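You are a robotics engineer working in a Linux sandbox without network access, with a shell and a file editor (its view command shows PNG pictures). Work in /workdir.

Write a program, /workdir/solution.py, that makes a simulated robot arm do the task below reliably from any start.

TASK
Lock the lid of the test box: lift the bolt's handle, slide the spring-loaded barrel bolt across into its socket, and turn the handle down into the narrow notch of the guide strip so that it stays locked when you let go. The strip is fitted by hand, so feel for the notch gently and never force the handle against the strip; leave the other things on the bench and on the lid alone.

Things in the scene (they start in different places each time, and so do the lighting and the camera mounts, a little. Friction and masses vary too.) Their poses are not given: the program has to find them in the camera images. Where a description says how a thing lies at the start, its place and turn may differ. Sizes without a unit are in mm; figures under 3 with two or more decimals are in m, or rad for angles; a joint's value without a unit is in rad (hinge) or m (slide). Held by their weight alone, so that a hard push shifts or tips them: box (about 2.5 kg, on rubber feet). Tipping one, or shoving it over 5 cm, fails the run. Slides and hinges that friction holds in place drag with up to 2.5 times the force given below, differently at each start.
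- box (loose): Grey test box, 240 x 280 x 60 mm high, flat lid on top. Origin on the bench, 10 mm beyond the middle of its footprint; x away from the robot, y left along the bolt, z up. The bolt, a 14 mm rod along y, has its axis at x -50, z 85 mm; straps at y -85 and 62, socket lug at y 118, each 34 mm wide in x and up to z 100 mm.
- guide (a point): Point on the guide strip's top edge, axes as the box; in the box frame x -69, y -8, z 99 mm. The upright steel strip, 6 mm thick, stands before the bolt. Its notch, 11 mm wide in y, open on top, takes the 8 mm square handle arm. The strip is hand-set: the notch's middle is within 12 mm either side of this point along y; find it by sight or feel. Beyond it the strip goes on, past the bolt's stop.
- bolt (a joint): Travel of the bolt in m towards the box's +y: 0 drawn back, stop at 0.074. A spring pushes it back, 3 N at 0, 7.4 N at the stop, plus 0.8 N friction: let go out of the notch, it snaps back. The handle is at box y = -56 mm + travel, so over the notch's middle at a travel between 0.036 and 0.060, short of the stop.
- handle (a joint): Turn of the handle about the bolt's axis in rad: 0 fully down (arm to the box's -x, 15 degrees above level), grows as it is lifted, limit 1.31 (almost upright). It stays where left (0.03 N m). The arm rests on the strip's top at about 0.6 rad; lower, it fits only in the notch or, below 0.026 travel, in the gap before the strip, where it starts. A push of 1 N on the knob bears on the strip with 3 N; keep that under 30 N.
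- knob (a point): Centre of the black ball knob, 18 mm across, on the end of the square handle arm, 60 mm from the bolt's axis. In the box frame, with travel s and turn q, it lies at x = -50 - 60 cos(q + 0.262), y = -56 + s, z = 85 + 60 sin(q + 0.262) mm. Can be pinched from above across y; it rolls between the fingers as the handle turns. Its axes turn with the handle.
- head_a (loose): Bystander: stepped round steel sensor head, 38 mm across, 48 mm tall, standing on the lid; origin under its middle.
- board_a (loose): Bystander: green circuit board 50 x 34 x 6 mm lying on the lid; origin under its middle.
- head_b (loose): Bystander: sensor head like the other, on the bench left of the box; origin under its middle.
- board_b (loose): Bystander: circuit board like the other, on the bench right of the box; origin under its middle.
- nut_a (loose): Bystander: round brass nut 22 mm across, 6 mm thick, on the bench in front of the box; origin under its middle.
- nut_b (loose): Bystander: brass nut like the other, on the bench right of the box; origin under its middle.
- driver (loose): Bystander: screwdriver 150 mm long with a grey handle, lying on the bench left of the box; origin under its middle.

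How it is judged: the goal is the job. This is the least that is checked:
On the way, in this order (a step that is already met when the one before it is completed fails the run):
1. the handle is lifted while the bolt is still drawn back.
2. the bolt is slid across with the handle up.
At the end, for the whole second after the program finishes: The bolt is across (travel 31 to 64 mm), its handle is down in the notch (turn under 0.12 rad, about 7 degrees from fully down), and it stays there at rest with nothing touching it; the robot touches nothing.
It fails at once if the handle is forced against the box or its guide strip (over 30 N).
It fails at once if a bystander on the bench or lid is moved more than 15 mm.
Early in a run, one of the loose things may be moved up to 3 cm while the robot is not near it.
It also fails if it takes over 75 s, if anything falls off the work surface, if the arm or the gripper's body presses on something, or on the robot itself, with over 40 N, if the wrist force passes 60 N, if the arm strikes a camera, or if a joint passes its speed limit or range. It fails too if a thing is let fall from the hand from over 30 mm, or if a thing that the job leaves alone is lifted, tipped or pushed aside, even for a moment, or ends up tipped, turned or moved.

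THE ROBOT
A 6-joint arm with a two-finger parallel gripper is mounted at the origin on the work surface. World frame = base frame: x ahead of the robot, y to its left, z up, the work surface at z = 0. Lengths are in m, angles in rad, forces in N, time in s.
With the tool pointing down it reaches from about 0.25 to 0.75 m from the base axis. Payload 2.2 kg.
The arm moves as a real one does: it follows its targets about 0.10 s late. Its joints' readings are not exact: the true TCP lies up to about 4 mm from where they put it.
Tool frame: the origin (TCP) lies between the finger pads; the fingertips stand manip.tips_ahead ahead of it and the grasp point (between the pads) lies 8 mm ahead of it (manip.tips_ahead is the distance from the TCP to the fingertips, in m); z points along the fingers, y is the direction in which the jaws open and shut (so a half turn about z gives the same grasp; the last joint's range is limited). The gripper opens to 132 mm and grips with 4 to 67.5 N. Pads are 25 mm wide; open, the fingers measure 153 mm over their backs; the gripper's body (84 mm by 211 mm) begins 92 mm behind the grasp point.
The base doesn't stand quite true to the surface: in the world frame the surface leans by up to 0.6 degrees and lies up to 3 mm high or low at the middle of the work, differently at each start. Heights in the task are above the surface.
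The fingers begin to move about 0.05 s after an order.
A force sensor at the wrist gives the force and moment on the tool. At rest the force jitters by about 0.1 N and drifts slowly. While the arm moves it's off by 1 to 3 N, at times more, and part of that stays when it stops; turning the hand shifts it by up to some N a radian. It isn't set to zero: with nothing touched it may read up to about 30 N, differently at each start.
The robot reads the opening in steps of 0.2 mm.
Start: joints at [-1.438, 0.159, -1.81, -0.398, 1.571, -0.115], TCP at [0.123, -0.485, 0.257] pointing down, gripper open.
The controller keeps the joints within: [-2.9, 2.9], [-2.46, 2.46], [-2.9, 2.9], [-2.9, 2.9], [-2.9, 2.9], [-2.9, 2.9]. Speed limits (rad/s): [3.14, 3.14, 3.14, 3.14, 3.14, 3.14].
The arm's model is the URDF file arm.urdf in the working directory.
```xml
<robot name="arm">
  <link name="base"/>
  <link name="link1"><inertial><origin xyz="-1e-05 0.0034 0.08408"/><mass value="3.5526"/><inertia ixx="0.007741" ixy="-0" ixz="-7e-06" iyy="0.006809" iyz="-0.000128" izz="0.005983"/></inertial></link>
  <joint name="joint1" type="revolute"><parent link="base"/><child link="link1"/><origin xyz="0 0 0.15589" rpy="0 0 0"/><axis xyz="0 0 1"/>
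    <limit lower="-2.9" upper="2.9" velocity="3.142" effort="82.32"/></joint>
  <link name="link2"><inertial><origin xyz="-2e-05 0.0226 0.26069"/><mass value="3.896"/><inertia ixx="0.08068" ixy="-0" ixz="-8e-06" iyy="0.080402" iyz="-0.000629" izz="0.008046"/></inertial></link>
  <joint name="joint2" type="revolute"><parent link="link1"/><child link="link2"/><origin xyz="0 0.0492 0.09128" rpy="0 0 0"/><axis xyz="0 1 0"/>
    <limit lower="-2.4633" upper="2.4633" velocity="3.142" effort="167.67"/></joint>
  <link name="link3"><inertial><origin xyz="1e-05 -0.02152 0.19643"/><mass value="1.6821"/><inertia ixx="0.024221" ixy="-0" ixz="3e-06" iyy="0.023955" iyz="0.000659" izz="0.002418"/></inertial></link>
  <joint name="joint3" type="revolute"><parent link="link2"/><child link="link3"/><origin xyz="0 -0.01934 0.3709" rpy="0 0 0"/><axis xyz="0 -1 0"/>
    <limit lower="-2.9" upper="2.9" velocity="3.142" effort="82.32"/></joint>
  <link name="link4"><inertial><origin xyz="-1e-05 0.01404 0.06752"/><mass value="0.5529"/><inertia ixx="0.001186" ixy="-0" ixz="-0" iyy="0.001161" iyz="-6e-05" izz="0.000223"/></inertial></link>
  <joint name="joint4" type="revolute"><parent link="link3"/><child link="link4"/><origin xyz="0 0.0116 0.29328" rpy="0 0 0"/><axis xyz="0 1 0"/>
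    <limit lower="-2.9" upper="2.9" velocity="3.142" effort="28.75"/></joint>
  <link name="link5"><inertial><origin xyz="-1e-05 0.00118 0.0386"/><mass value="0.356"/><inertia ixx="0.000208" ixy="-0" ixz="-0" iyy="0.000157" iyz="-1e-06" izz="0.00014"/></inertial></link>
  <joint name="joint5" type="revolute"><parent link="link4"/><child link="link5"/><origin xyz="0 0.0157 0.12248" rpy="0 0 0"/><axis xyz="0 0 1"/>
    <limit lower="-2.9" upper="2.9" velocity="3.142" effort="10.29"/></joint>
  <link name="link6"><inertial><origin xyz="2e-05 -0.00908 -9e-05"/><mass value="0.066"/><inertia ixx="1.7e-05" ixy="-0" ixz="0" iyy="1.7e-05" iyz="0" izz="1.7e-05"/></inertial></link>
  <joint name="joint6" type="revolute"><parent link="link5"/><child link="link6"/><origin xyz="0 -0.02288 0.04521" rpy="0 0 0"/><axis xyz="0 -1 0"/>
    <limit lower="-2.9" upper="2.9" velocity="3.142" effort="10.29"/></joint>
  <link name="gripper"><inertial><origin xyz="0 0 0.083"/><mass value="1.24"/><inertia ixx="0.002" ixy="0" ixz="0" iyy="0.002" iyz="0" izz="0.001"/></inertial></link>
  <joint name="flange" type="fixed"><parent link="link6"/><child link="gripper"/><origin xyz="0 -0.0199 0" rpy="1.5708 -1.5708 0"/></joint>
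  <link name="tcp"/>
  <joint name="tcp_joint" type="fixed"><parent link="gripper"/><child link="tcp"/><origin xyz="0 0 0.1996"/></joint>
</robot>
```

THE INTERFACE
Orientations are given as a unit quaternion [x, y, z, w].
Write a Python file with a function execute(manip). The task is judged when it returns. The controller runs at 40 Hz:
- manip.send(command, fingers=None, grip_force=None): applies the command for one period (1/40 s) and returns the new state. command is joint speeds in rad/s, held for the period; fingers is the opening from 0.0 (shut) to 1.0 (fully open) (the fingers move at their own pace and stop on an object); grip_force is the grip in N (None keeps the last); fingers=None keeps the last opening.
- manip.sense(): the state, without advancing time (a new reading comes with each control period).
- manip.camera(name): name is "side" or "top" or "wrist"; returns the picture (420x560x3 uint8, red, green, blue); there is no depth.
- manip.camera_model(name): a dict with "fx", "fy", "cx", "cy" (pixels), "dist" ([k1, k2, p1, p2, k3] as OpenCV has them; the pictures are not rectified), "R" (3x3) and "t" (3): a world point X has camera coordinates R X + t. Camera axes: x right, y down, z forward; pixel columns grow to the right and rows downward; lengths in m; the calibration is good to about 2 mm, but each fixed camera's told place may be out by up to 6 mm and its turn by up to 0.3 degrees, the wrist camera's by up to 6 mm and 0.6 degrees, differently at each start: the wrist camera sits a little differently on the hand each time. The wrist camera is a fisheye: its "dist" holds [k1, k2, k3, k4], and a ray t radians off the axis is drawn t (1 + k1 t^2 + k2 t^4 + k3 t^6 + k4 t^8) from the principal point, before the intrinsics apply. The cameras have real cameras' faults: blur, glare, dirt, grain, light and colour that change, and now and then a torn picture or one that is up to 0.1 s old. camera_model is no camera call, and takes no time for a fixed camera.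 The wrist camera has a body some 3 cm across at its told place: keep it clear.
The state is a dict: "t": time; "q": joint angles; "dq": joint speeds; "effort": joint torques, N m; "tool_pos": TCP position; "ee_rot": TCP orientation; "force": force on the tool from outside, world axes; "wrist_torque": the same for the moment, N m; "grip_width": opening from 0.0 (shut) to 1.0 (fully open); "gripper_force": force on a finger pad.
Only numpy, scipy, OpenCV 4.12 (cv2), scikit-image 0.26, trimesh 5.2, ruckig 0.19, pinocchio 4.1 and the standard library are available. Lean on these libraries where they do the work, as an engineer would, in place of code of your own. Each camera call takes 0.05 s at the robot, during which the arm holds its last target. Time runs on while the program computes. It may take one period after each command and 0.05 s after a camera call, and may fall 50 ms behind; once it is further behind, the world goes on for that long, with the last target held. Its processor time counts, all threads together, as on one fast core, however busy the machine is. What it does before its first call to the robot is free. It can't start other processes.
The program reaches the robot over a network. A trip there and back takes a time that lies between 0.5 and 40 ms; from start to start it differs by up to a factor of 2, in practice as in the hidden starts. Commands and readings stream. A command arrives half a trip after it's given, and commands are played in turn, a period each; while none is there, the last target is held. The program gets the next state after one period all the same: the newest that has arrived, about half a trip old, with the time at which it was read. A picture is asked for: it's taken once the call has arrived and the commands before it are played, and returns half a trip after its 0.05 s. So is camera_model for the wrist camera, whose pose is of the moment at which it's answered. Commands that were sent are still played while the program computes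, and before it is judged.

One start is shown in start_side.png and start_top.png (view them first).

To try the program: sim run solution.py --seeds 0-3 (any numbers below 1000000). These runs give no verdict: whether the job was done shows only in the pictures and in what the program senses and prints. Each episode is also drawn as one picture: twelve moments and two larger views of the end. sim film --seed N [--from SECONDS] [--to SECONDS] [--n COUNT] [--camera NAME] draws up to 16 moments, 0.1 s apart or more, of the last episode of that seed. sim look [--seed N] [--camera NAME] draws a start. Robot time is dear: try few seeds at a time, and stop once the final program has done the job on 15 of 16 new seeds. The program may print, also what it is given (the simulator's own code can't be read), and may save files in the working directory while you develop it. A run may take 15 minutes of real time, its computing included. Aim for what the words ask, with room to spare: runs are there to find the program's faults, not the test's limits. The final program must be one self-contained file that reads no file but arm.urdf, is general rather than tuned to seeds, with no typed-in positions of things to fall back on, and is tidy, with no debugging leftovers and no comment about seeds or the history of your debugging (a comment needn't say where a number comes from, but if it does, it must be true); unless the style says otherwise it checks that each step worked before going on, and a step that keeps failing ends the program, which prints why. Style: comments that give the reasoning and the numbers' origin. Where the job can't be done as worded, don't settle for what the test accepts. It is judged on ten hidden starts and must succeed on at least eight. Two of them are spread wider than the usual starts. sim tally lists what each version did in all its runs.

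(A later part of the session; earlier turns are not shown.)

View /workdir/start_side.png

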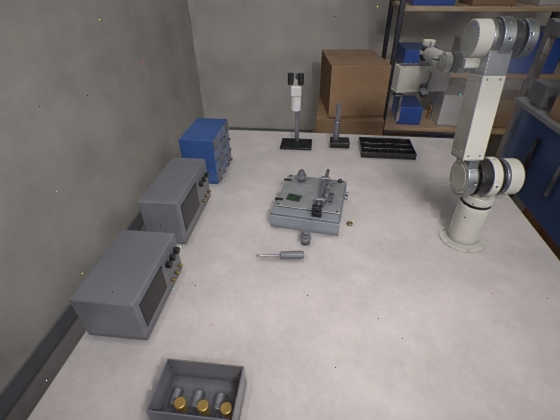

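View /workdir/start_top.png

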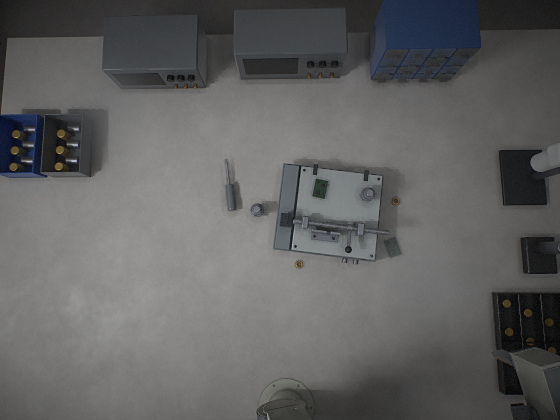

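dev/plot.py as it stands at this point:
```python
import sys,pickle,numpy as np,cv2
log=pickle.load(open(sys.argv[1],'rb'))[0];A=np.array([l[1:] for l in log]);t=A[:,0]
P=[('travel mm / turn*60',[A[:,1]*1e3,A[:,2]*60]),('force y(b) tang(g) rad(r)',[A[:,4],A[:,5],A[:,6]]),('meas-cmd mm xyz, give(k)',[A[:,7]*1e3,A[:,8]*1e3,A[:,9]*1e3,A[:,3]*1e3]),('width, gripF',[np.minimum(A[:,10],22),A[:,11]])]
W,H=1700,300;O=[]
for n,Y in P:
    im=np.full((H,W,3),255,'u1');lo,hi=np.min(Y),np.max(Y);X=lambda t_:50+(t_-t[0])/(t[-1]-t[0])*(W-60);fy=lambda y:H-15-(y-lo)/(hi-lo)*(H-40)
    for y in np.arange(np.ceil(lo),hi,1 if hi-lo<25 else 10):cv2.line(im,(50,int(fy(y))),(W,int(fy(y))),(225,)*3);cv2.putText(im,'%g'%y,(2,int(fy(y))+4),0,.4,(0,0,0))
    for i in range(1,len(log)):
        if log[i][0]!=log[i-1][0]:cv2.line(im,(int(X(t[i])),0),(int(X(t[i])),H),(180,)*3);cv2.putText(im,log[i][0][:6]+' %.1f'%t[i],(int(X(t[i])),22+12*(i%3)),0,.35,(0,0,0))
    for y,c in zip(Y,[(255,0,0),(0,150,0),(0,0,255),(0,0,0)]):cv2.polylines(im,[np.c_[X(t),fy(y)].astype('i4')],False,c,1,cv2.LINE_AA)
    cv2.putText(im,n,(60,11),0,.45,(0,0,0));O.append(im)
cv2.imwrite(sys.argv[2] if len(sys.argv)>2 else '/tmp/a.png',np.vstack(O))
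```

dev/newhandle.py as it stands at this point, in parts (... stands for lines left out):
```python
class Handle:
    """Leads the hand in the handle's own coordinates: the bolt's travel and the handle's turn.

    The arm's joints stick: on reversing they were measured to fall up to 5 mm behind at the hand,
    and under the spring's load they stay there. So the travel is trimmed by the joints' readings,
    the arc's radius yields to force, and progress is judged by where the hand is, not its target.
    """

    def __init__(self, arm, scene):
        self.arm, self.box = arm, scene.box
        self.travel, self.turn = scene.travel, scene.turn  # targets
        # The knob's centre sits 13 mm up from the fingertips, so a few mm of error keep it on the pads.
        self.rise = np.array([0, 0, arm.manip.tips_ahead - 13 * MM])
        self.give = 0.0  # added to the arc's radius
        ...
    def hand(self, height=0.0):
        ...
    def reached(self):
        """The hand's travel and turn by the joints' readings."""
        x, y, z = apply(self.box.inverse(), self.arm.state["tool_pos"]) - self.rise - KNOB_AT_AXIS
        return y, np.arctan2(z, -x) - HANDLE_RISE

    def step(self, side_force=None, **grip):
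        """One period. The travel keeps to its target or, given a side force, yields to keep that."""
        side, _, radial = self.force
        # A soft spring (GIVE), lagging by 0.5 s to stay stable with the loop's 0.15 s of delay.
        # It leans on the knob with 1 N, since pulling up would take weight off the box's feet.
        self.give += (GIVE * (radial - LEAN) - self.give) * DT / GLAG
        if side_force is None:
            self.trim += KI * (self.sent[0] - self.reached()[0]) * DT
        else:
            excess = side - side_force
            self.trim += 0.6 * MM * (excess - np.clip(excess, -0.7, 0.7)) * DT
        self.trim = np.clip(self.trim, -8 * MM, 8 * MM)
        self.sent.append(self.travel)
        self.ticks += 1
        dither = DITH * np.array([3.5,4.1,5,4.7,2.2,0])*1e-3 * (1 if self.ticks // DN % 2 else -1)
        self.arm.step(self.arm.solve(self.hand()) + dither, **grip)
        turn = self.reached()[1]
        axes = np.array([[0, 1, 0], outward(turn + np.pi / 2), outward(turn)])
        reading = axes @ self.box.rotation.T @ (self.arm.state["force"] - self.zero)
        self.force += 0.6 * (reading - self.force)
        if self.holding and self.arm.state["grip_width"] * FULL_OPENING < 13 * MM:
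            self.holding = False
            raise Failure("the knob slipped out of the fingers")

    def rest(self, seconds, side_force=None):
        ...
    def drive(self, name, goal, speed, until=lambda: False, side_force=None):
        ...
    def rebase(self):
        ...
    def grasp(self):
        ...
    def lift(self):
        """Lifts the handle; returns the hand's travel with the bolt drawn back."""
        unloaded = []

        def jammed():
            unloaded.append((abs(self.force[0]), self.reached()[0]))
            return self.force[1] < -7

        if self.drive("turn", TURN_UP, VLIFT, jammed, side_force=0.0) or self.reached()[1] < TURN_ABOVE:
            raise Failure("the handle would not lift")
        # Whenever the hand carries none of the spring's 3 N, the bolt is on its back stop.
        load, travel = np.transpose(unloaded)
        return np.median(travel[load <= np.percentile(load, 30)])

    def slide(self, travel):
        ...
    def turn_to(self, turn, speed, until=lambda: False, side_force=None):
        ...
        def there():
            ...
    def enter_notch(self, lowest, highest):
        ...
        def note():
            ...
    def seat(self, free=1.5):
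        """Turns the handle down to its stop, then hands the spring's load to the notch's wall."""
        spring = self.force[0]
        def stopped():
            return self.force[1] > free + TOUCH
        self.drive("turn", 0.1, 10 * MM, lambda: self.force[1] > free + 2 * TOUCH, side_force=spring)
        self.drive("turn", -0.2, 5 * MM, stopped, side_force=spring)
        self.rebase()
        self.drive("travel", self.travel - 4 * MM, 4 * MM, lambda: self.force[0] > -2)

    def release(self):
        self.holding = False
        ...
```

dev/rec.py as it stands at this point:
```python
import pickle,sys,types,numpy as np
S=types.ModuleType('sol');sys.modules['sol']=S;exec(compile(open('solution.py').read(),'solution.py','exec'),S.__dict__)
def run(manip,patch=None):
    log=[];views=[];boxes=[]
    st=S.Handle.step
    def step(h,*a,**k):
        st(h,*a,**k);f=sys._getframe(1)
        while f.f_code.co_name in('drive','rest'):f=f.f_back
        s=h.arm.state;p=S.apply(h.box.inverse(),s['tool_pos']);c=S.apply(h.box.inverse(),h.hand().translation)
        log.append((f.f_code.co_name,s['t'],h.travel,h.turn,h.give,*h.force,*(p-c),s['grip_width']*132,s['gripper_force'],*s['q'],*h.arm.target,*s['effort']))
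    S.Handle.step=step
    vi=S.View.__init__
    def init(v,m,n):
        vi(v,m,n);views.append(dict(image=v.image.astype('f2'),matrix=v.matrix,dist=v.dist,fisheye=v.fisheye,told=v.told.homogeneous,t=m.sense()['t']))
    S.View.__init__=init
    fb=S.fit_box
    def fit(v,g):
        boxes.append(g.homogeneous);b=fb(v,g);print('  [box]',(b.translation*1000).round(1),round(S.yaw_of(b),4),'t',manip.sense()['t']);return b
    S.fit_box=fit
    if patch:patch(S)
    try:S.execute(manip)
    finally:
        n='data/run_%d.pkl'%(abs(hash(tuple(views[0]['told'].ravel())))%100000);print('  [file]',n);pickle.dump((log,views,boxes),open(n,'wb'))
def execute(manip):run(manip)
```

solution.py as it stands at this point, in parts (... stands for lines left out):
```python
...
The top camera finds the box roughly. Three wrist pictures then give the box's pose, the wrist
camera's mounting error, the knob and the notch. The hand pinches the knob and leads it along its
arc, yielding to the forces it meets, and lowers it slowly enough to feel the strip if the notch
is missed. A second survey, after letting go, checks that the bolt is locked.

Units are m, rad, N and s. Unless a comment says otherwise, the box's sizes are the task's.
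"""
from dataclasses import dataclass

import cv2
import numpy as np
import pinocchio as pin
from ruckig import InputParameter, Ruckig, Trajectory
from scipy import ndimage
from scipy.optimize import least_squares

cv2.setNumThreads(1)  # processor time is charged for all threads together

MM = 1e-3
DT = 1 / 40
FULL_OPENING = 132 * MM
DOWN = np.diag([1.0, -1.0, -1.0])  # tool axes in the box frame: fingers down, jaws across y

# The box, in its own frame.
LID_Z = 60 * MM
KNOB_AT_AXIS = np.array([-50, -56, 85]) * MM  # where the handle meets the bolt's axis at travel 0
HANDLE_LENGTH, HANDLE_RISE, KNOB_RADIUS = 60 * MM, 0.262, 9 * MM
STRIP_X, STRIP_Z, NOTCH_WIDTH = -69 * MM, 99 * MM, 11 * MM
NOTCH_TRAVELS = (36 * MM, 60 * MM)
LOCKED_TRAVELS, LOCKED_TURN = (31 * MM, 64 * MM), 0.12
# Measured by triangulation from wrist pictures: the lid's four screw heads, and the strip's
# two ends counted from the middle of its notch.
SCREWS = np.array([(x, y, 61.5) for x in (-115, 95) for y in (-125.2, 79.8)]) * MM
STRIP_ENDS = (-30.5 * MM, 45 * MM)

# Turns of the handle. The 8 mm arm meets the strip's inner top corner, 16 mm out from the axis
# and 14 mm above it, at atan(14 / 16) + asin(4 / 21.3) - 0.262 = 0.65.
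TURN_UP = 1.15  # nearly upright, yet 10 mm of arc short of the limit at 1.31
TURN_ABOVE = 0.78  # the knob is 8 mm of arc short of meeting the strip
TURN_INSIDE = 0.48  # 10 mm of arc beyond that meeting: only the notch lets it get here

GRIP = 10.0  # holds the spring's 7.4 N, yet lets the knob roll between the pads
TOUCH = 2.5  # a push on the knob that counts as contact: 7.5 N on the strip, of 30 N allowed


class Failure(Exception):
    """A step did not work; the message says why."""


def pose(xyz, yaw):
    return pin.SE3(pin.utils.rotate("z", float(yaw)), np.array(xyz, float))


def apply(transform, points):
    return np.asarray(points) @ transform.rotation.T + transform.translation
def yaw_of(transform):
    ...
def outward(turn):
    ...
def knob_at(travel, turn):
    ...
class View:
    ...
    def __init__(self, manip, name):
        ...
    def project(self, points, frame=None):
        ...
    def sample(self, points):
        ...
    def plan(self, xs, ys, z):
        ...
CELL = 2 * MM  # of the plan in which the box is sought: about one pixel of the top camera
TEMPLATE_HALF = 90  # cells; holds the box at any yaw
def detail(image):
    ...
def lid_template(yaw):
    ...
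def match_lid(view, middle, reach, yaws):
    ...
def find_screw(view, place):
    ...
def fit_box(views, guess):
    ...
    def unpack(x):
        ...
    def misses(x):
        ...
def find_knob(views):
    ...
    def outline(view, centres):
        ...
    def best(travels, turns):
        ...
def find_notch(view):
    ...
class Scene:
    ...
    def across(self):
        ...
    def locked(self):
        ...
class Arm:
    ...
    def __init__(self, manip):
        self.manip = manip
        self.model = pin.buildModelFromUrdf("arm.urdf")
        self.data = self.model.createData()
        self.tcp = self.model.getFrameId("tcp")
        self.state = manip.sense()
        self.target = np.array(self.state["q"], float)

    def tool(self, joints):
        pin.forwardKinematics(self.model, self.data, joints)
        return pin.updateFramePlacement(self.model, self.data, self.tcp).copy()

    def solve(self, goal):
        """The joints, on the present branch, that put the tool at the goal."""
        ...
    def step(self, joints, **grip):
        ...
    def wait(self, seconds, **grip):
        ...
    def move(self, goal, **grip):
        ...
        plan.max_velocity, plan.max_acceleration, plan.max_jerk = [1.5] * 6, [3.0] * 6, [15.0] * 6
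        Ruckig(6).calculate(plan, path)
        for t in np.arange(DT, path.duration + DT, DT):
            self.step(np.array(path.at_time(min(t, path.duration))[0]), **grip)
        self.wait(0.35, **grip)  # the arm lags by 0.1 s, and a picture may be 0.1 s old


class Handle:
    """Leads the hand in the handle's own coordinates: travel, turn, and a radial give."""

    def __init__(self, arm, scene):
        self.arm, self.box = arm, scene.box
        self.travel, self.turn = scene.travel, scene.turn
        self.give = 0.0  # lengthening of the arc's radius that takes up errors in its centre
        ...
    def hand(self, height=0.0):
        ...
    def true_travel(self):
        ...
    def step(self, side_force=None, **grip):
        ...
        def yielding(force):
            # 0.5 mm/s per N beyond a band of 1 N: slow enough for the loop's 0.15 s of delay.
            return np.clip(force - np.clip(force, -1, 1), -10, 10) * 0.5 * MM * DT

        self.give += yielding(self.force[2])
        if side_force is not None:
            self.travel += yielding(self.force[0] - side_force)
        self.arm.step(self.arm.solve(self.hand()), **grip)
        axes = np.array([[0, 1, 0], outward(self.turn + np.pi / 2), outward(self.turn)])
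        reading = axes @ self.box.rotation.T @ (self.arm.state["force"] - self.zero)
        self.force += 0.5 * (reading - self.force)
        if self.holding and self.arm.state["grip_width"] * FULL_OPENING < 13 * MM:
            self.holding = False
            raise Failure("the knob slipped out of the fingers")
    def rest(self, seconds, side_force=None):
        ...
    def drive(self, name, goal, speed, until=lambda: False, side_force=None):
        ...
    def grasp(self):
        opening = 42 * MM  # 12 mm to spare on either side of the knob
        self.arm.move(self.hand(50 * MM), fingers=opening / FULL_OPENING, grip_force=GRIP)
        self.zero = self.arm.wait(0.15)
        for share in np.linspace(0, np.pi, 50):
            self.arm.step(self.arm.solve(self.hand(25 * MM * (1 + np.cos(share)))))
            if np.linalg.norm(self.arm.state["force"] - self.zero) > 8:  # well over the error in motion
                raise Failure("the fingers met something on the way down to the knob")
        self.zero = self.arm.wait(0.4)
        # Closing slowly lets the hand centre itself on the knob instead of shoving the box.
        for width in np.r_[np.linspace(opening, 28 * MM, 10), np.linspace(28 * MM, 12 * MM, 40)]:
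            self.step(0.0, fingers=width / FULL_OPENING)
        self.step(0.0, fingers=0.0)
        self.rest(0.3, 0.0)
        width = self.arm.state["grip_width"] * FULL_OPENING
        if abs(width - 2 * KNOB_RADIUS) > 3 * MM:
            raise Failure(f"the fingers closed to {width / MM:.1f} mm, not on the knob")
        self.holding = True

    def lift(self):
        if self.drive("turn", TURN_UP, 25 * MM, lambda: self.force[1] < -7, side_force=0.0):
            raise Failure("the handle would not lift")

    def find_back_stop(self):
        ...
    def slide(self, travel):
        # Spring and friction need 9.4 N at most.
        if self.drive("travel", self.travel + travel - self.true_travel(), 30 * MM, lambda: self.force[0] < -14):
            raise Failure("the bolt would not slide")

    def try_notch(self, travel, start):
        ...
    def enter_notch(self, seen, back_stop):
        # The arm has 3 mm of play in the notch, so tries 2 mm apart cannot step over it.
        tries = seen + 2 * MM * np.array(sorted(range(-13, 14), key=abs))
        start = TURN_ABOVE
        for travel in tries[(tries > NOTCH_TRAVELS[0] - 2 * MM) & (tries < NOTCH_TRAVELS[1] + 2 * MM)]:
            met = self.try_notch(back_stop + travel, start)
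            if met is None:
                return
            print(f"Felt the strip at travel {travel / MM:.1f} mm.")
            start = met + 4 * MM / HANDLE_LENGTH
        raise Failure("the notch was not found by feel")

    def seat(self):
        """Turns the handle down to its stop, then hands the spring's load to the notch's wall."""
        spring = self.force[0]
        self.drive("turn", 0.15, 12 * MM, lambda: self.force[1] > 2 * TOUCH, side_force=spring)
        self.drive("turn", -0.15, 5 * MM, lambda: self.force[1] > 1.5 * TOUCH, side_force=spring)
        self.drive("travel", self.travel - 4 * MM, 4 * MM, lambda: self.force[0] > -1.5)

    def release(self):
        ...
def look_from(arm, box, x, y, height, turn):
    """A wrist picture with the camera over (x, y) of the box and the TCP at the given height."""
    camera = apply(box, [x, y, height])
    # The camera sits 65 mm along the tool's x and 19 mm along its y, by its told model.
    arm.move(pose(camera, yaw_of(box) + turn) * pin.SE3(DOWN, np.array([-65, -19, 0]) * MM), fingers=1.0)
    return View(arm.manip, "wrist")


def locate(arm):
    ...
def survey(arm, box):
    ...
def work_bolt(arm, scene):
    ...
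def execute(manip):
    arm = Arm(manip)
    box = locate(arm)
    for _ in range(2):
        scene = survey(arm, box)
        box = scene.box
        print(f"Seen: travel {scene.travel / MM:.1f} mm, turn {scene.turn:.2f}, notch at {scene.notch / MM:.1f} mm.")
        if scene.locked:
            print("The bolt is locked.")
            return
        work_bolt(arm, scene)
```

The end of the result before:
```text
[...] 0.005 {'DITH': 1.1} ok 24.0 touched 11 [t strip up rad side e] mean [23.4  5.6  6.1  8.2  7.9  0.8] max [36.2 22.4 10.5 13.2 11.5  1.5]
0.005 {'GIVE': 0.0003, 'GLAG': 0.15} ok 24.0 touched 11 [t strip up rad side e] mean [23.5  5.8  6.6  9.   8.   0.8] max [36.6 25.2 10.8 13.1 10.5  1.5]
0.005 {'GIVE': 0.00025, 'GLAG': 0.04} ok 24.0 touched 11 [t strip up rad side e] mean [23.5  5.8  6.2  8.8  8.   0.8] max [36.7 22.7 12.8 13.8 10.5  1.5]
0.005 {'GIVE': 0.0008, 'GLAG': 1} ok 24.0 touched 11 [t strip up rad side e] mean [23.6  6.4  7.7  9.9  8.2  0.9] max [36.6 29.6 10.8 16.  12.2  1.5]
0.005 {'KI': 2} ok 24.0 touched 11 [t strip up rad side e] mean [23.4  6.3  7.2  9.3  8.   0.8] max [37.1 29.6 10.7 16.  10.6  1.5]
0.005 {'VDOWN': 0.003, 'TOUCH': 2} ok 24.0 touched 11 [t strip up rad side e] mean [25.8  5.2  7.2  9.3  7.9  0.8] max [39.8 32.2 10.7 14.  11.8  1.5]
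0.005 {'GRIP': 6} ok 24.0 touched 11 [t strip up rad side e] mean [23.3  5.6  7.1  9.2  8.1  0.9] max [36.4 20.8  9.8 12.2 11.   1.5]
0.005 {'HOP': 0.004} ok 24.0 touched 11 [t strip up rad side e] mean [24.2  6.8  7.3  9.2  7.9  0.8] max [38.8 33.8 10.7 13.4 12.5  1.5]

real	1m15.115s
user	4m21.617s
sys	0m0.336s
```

```bash
cd /workdir; cat > /tmp/tail.py <<'E'
class Handle:
    """Leads the hand in the handle's own coordinates: the bolt's travel and the handle's turn.

    The arm's joints stick: on reversing they were measured to fall up to 5 mm behind at the hand,
    and under the spring's load they stay behind. So the targets are dithered, the travel is trimmed
    by the joints' readings, the arc's radius yields to force, and progress is judged by where the
    hand is rather than by its target.
    """

    def __init__(self, arm, scene):
        self.arm, self.box = arm, scene.box
        self.travel, self.turn = scene.travel, scene.turn  # targets
        # The knob's centre sits 13 mm up from the fingertips, so a few mm of error keep it on the pads.
        self.rise = np.array([0, 0, arm.manip.tips_ahead - 13 * MM])
        self.give = 0.0  # added to the arc's radius
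        self.trim = 0.0  # added to the travel
        self.sent = deque([self.travel] * 5, maxlen=5)  # the readings are about five periods behind
        self.dither = cycle([DITHER, DITHER, -DITHER, -DITHER])
        self.zero = np.zeros(3)  # the force reading with nothing touched
        self.force = np.zeros(3)  # on the hand: along the bolt, up the arc, out along the handle
        self.drag = 1.25  # force of turning the handle down freely; the task's most, until measured
        self.holding = False

    def hand(self, height=0.0):
        place = knob_at(self.travel + self.trim, self.turn) + self.give * outward(self.turn)
        return self.box * pin.SE3(DOWN, place + self.rise + [0, 0, height])

    def reached(self):
        """The hand's travel and turn by the joints' readings."""
        x, y, z = apply(self.box.inverse(), self.arm.state["tool_pos"]) - self.rise - KNOB_AT_AXIS
        return y, np.arctan2(z, -x) - HANDLE_RISE

    def step(self, side_force=None, **grip):
        """One period. The travel keeps to its target or, given a side force, yields to keep that."""
        side, _, radial = self.force
        # The radius is a spring of 0.35 mm/N with 0.2 s of lag; much softer, and the loop's 0.15 s
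        # of delay could make it ring. It leans in with 1 N, as pulling up unloads the box's feet.
        self.give += (0.35 * MM * (radial - 1.0) - self.give) * DT / 0.2
        if side_force is None:
            self.trim += 3.0 * (self.sent[0] - self.reached()[0]) * DT  # 3 per second suits that delay
        else:
            excess = side - side_force
            self.trim += 0.6 * MM * (excess - np.clip(excess, -0.7, 0.7)) * DT  # 0.7 N: reading's error
        self.trim = np.clip(self.trim, -8 * MM, 8 * MM)
        self.sent.append(self.travel)
        self.arm.step(self.arm.solve(self.hand()) + next(self.dither), **grip)

        turn = self.reached()[1]
        axes = np.array([[0, 1, 0], outward(turn + np.pi / 2), outward(turn)])
        reading = axes @ self.box.rotation.T @ (self.arm.state["force"] - self.zero)
        self.force += 0.6 * (reading - self.force)  # light smoothing, since delay adds to contact forces
        if self.holding and self.arm.opening < 13 * MM:
            self.holding = False
            raise Failure("the knob slipped out of the fingers")

    def drive(self, name, goal, speed, until=never, side_force=None):
        """Runs the "travel" or "turn" target to a goal at a speed of the knob; True if until() stopped it."""
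        metres = HANDLE_LENGTH if name == "turn" else 1.0
        acceleration, now = 0.03, 0.0  # joints that reverse slowly fall less far behind
        while abs(left := (goal - getattr(self, name)) * metres) > 0.01 * MM:
            now = min(speed, now + acceleration * DT, np.sqrt(2 * acceleration * abs(left)))
            setattr(self, name, getattr(self, name) + np.clip(left, -now * DT, now * DT) / metres)
            self.step(side_force)
            if until():
                return True
        return False

    def turn_to(self, turn, speed, until=never, side_force=None):
        """Turns until the hand itself is there; False if until() stopped it first."""
        way = np.sign(turn - self.reached()[1])

        def there():
            return way * (self.reached()[1] - turn) >= 0

        # The target may lead by 0.2 rad, 12 mm: more than sticking joints explain.
        self.drive("turn", turn + way * 0.2, speed, lambda: there() or until(), side_force)
        return there()

    def touching(self):
        return self.force[1] > self.drag + TOUCH

    def rebase(self):
        """Makes the hand's present travel the target, without moving it."""
        travel = self.reached()[0]
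        self.trim += self.travel - travel
        self.travel = travel
        self.sent.extend([travel] * len(self.sent))

    def grasp(self):
        self.arm.move(self.hand(50 * MM), fingers=CLEAR_OPENING / FULL_OPENING, grip_force=GRIP)
        self.zero = self.arm.wait(0.15)
        for phase in np.linspace(0, np.pi, 50):
            self.arm.step(self.arm.solve(self.hand(25 * MM * (1 + np.cos(phase)))))
            if np.linalg.norm(self.arm.state["force"] - self.zero) > 8:  # well over the error in motion
                raise Failure("the fingers met something on the way down to the knob")
        self.zero = self.arm.wait(0.4)
        # Closing slowly lets the hand centre itself on the knob instead of shoving the box.
        widths = np.r_[np.linspace(CLEAR_OPENING, 28 * MM, 10), np.linspace(28 * MM, 12 * MM, 40), np.zeros(12)]
        for width in widths:
            self.step(side_force=0.0, fingers=width / FULL_OPENING)
        if abs(self.arm.opening - 2 * KNOB_RADIUS) > 3 * MM:
            raise Failure(f"the fingers closed to {self.arm.opening / MM:.1f} mm, not on the knob")
        self.holding = True

    def lift(self):
        """Lifts the handle; returns the hand's travel with the bolt drawn back."""
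        samples = []

        def jammed():
            samples.append((abs(self.force[0]), self.reached()[0]))
            return self.force[1] < -7  # friction needs 1.25 N at most

        if self.drive("turn", TURN_UP, 18 * MM, jammed, side_force=0.0) or self.reached()[1] < TURN_ABOVE:
            raise Failure("the handle would not lift")
        # Whenever the hand carries none of the spring's 3 N, the bolt is on its back stop.
        load, travel = np.transpose(samples)
        return np.median(travel[load <= np.percentile(load, 30)])

    def slide(self, travel, speed=20 * MM):
        # Spring and friction need 9.4 N at most.
        if self.drive("travel", travel, speed, lambda: abs(self.force[0]) > 14):
            raise Failure("the bolt would not slide")

    def enter_notch(self, back_stop):
        """Lowers the handle where the notch was seen and, if it meets the strip, taps on either side.

        It lifts off between taps: dragged along the strip, sticking joints could press it on hard.
        """
        drags = []
        self.turn_to(TURN_ABOVE, 12 * MM, lambda: drags.append(self.force[1]))
        self.drag = np.clip(np.median(drags[-30:]), 0, 3)
        # The arm has 3 mm of play in the notch, so taps 2 mm apart cannot step over it.
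        taps = self.travel - back_stop + 2 * MM * np.array(sorted(range(-13, 14), key=abs))
        for tap in taps[(taps > NOTCH_TRAVELS[0] - 2 * MM) & (taps < NOTCH_TRAVELS[1] + 2 * MM)]:
            if self.arm.time_left < 14:  # a tap, seating and letting go take about 11 s
                break
            self.slide(back_stop + tap, 6 * MM)
            for _ in range(round(2 / DT)):
                if abs(self.reached()[0] - self.travel) < 0.5 * MM:
                    break
                self.step()
            # At 4 mm/s the hand runs on by only 0.6 mm before a touch can stop it.
            if self.turn_to(TURN_INSIDE, 4 * MM, self.touching):
                return
            print(f"Felt the strip at travel {tap / MM:.1f} mm.")
            self.turn += 1.5 * MM / HANDLE_LENGTH  # takes that overrun back at once
            self.turn_to(self.reached()[1] + 2.5 * MM / HANDLE_LENGTH, 8 * MM)
        raise Failure("the notch was not found by feel")

    def seat(self):
        """Turns the handle down to its stop, then hands the spring's load to the notch's wall."""
        spring = self.force[0]
        # Rubbing on the notch's wall must not pass for the stop, hence twice the usual touch at first.
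        if not self.turn_to(0.1, 10 * MM, lambda: self.force[1] > self.drag + 2 * TOUCH, spring):
            raise Failure("the handle stuck on its way down the notch")
        self.turn_to(-0.1, 4 * MM, self.touching, spring)
        self.turn = self.reached()[1]  # a target left beyond the stop would go on pressing
        self.rebase()
        self.drive("travel", self.travel - 4 * MM, 4 * MM, lambda: self.force[0] > -2)

    def put_back(self, back_stop):
        """Takes the bolt back by hand, so that it does not snap back on being let go."""
        self.turn_to(TURN_ABOVE + 0.1, 18 * MM, lambda: self.force[1] < -7)
        self.slide(back_stop)

    def release(self):
        self.holding = False
        for width in np.linspace(16 * MM, CLEAR_OPENING, 20):
            self.arm.step(self.arm.solve(self.hand()), fingers=width / FULL_OPENING)
        self.arm.wait(0.15)
        for phase in np.linspace(0, np.pi, 30):
            self.arm.step(self.arm.solve(self.hand(30 * MM * (1 - np.cos(phase)))))


# --------------------------------------------------------------------------------------- the job


def look_from(arm, box, x, y, height, turn):
    """A wrist picture with the camera over (x, y) of the box and the TCP at the given height."""
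    camera = apply(box, [x, y, height])
    # The camera sits 65 mm along the tool's x and 19 mm along its y, by its told model.
    arm.move(pose(camera, yaw_of(box) + turn) * pin.SE3(DOWN, np.array([-65, -19, 0]) * MM), fingers=1.0)
    return View(arm.manip, "wrist")


def locate(arm, box):
    """The box's rough pose, by a wide wrist view over where it was last seen."""
    overview = look_from(arm, box, -30 * MM, 0.0, 0.27, 0.0)
    return match_lid(overview, box.translation[:2], (0.12, 0.12), YAWS)


def survey(arm, box):
    """Two turned views and one straight over the notch. The fingertips clear an upright knob's 154 mm."""
    views = [
        look_from(arm, box, -20 * MM, 30 * MM, 0.21, -0.7),
        look_from(arm, box, -20 * MM, -60 * MM, 0.21, 0.7),
        look_from(arm, box, STRIP_X, -8 * MM, 0.185, 0.0),
    ]
    box = fit_box(views, box)
    scene = Scene(box, *find_knob(views), find_notch(views[-1]))
    print(f"Seen: travel {scene.travel / MM:.1f} mm, turn {scene.turn:.2f}, notch at {scene.notch / MM:.1f} mm.")
    return scene


def work_bolt(arm, scene):
    """Takes the bolt from the state seen to locked, and lets go whatever happens."""
    handle = Handle(arm, scene)
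    try:
        handle.grasp()
        if not scene.across:
            back_stop = handle.lift()
            handle.rebase()
            try:
                handle.slide(back_stop + scene.notch)
                handle.enter_notch(back_stop)
            except Failure:
                if handle.holding:
                    handle.put_back(back_stop)
                raise
        handle.seat()
    finally:
        handle.release()


def execute(manip):
    arm = Arm(manip)
    box, setbacks = None, 0
    while setbacks < 3 and arm.time_left > 9:  # a survey takes about 7 s
        try:
            if box is None:
                # The top camera searches all of the bench that the arm can work on.
                box = locate(arm, match_lid(View(manip, "top"), (0.58, 0.0), (0.24, 0.36), YAWS))
            scene = survey(arm, box)
            box = scene.box
            if scene.locked:
                print("The bolt is locked.")
                return
            if arm.time_left < (14 if scene.across else 30):  # seating alone, or the whole job
                break
            work_bolt(arm, scene)
        except Failure as failure:
            print(f"Setback: {failure}.")
            setbacks += 1
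            box = None  # it may have been moved, or mistaken
    why = "three setbacks" if setbacks == 3 else "too little time is left"
    print(f"Stopped without having seen the bolt locked: {why}.")
E
python3 - <<'E'
s=open('solution.py').read()
s=s[:s.index('class Handle:')]+open('/tmp/tail.py').read()
s=s.replace("from dataclasses import dataclass\n","from collections import deque\nfrom dataclasses import dataclass\nfrom itertools import cycle\n")
s=s.replace("FULL_OPENING = 132 * MM\n","TIME_LIMIT = 75.0\nFULL_OPENING = 132 * MM\nCLEAR_OPENING = 42 * MM  # 12 mm to spare on either side of the knob\n")
s=s.replace("LID_Z = 60 * MM\n","YAWS = np.radians(np.arange(-75, 76, 3))  # that are searched; its x points away from the robot\nLID_Z = 60 * MM\n")
s=s.replace("TURN_ABOVE = 0.78  # the knob is 8 mm","TURN_ABOVE = 0.8  # the knob is 9 mm").replace("TURN_INSIDE = 0.48  # 10 mm","TURN_INSIDE = 0.5  # 9 mm")
s=s.replace("GRIP = 10.0  # holds the spring's 7.4 N, yet lets the knob roll between the pads","GRIP = 8.0  # holds the spring's 7.4 N, yet lets the knob roll between the pads")
s=s.replace("of 30 N allowed\n","""of 30 N allowed
# Each joint's friction torque over its servo's stiffness, both measured in free space. A 10 Hz
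# dither of this size brings a joint to the verge of slipping, so that it follows small moves.
DITHER = np.array([3.5, 4.1, 5.0, 4.7, 2.2, 0.0]) * 1e-3
""")
s=s.replace("def pose(xyz","def never():\n    return False\n\n\ndef pose(xyz")
s=s.replace("    def tool(self, joints):",'''    @property
    def opening(self):
        return self.state["grip_width"] * FULL_OPENING

    @property
    def time_left(self):
        return TIME_LIMIT - self.manip.sense()["t"]

    def tool(self, joints):''')
open('solution.py','w').write(s)
E
sed -i "s/in('drive','rest')/in('drive','rest','turn_to')/" dev/rec.py
sim run dev/rec.py --seeds 3 | tee /tmp/o; f=$(grep -o 'data/run.*pkl' /tmp/o|head -1); python3 dev/plot.py $f
```

View /tmp/a.png

```text
seed 3: ran (40.14 s, 0.88 s of it while the program computed)
  peaks (forces smoothed over 0.04 s; joint_speed as a share of its limit): {'wrist_N': 7.93, 'joint_speed': 0.48}
  printed:
      [box] [5.468e+02 2.200e+00 5.000e-01] 0.3426 t 8.9083
    Seen: travel -0.2 mm, turn 0.14, notch at 38.7 mm.
      [box] [5.47e+02 2.10e+00 5.00e-01] 0.344 t 38.7833
    Seen: travel 36.6 mm, turn -0.00, notch at 38.3 mm.
    The bolt is locked.
      [file] data/run_45048.pkl
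seed 3 drawn, picture: /workdir/pics/film_9_3.png
1 run
```

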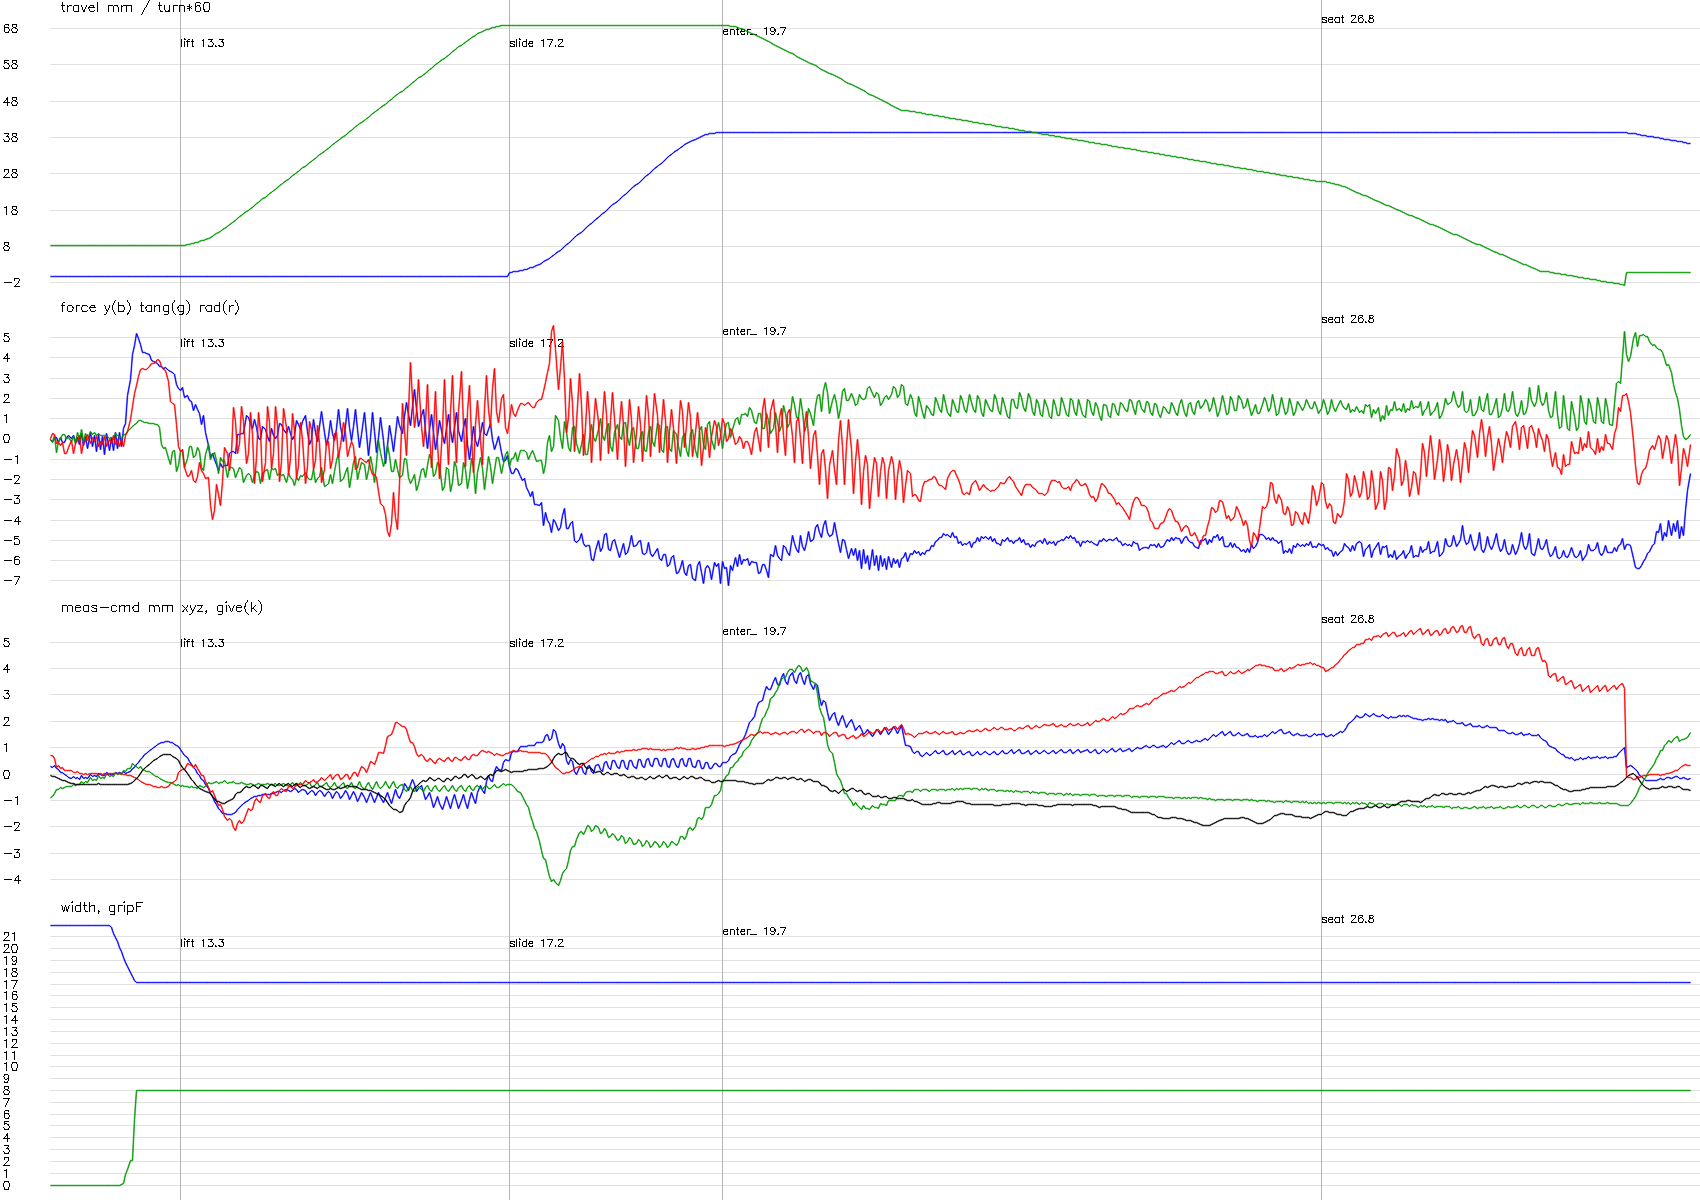

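```bash
cd /workdir; python3 - <<'E'
s=open('solution.py').read()
a=s.index("        # Rubbing on the notch's wall");b=s.index("        self.turn = self.reached()[1]  # a target")
s=s[:a]+'''
        def stopped():
            # Rubbing on the notch's wall must not pass for the stop: higher up it takes twice the touch.
            return self.touching(TOUCH if self.reached()[1] < 0.1 else 2 * TOUCH)

        if not self.turn_to(0.2, 10 * MM, stopped, spring):
            raise Failure("the handle stuck on its way down the notch")
        self.turn_to(-0.1, 5 * MM, stopped, spring)
'''+s[b:]
s=s.replace("def touching(self):\n        return self.force[1] > self.drag + TOUCH","def touching(self, push=TOUCH):\n        return self.force[1] > self.drag + push")
open('solution.py','w').write(s)
s=open('dev/rec.py').read()
s=s.replace("    finally:\n","""    finally:
        for ph in('grasp','lift','slide','enter_notch','seat'):
            A=np.array([l[5:8] for l in log if l[0]==ph])
            if len(A):print('  [%s] min'%ph,A.min(0).round(1),'max',A.max(0).round(1),end='')
        print()
""")
open('dev/rec.py','w').write(s)
open('dev/miss.py','w').write(s.replace("def execute(manip):run(manip)","""def patch(S):
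    f=S.find_notch
    def g(v):
        n=f(v);print('  [really seen]',round(n*1e3,1));return n+(.0045 if n<.048 else -.0045)
    S.find_notch=g
def execute(manip):run(manip,patch)"""))
E
sim run dev/miss.py --seeds 0-1 | tee /tmp/o; f=($(grep -o 'data/run.*pkl' /tmp/o)); python3 dev/plot.py ${f[0]}; python3 dev/plot.py ${f[1]} /tmp/b.png
```

View /tmp/a.png

View /tmp/b.png

```text
seed 0: ran (46.93 s, 0.93 s of it while the program computed)
  peaks (forces smoothed over 0.04 s; joint_speed as a share of its limit): {'wrist_N': 8.82, 'joint_speed': 0.48}
  printed:
      [box] [669.9  33.6   3.2] 0.1366 t 8.9833
      [really seen] 56.7
    Seen: travel -0.2 mm, turn 0.26, notch at 52.2 mm.
    Felt the strip at travel 52.2 mm.
    Felt the strip at travel 50.2 mm.
      [box] [669.8  33.6   3.3] 0.1455 t 45.55
      [really seen] 56.2
    Seen: travel 54.0 mm, turn -0.03, notch at 51.7 mm.
    The bolt is locked.
      [grasp] min [-1.6 -1.1 -0.7] max [0.1 0.6 2.5]  [lift] min [-2.6 -2.4 -6.2] max [ 2.5 -0.   2.3]  [slide] min [-7.9 -1.6 -4.1] max [0.2 0.5 3.3]  [enter_notch] min [-7.7 -0.9 -6.5] max [4.3 4.3 3.9]  [seat] min [ 4.4 -0.1  0.1] max [7.5 5.1 4.3]
      [file] data/run_31075.pkl
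seed 1: ran (45.38 s, 1.06 s of it while the program computed)
  peaks (forces smoothed over 0.04 s; joint_speed as a share of its limit): {'wrist_N': 10.22, 'joint_speed': 0.48}
  printed:
      [box] [526.5 114.2   1.1] 0.3379 t 9.225
      [really seen] 43.1
    Seen: travel -0.4 mm, turn 0.11, notch at 47.6 mm.
    Felt the strip at travel 47.6 mm.
      [box] [526.5 113.9   0.9] 0.3438 t 44.0
      [really seen] 50.4
    Seen: travel 41.6 mm, turn 0.00, notch at 45.9 mm.
    The bolt is locked.
      [grasp] min [-0.5 -0.5 -0.3] max [1.7 0.7 1.7]  [lift] min [-2.2 -2.7 -6.1] max [ 2.  -0.1  2.2]  [slide] min [-7.3 -1.5 -2.8] max [-0.7  1.   3.8]  [enter_notch] min [-7.7 -0.5 -3.3] max [-3.9  4.9  2.1]  [seat] min [-7.6 -1.3 -4.8] max [-1.8  6.2  6.8]
      [file] data/run_92230.pkl
seed 0 drawn, picture: /workdir/pics/film_11_0.png
seed 1 drawn, picture: /workdir/pics/film_11_1.png
2 run
```

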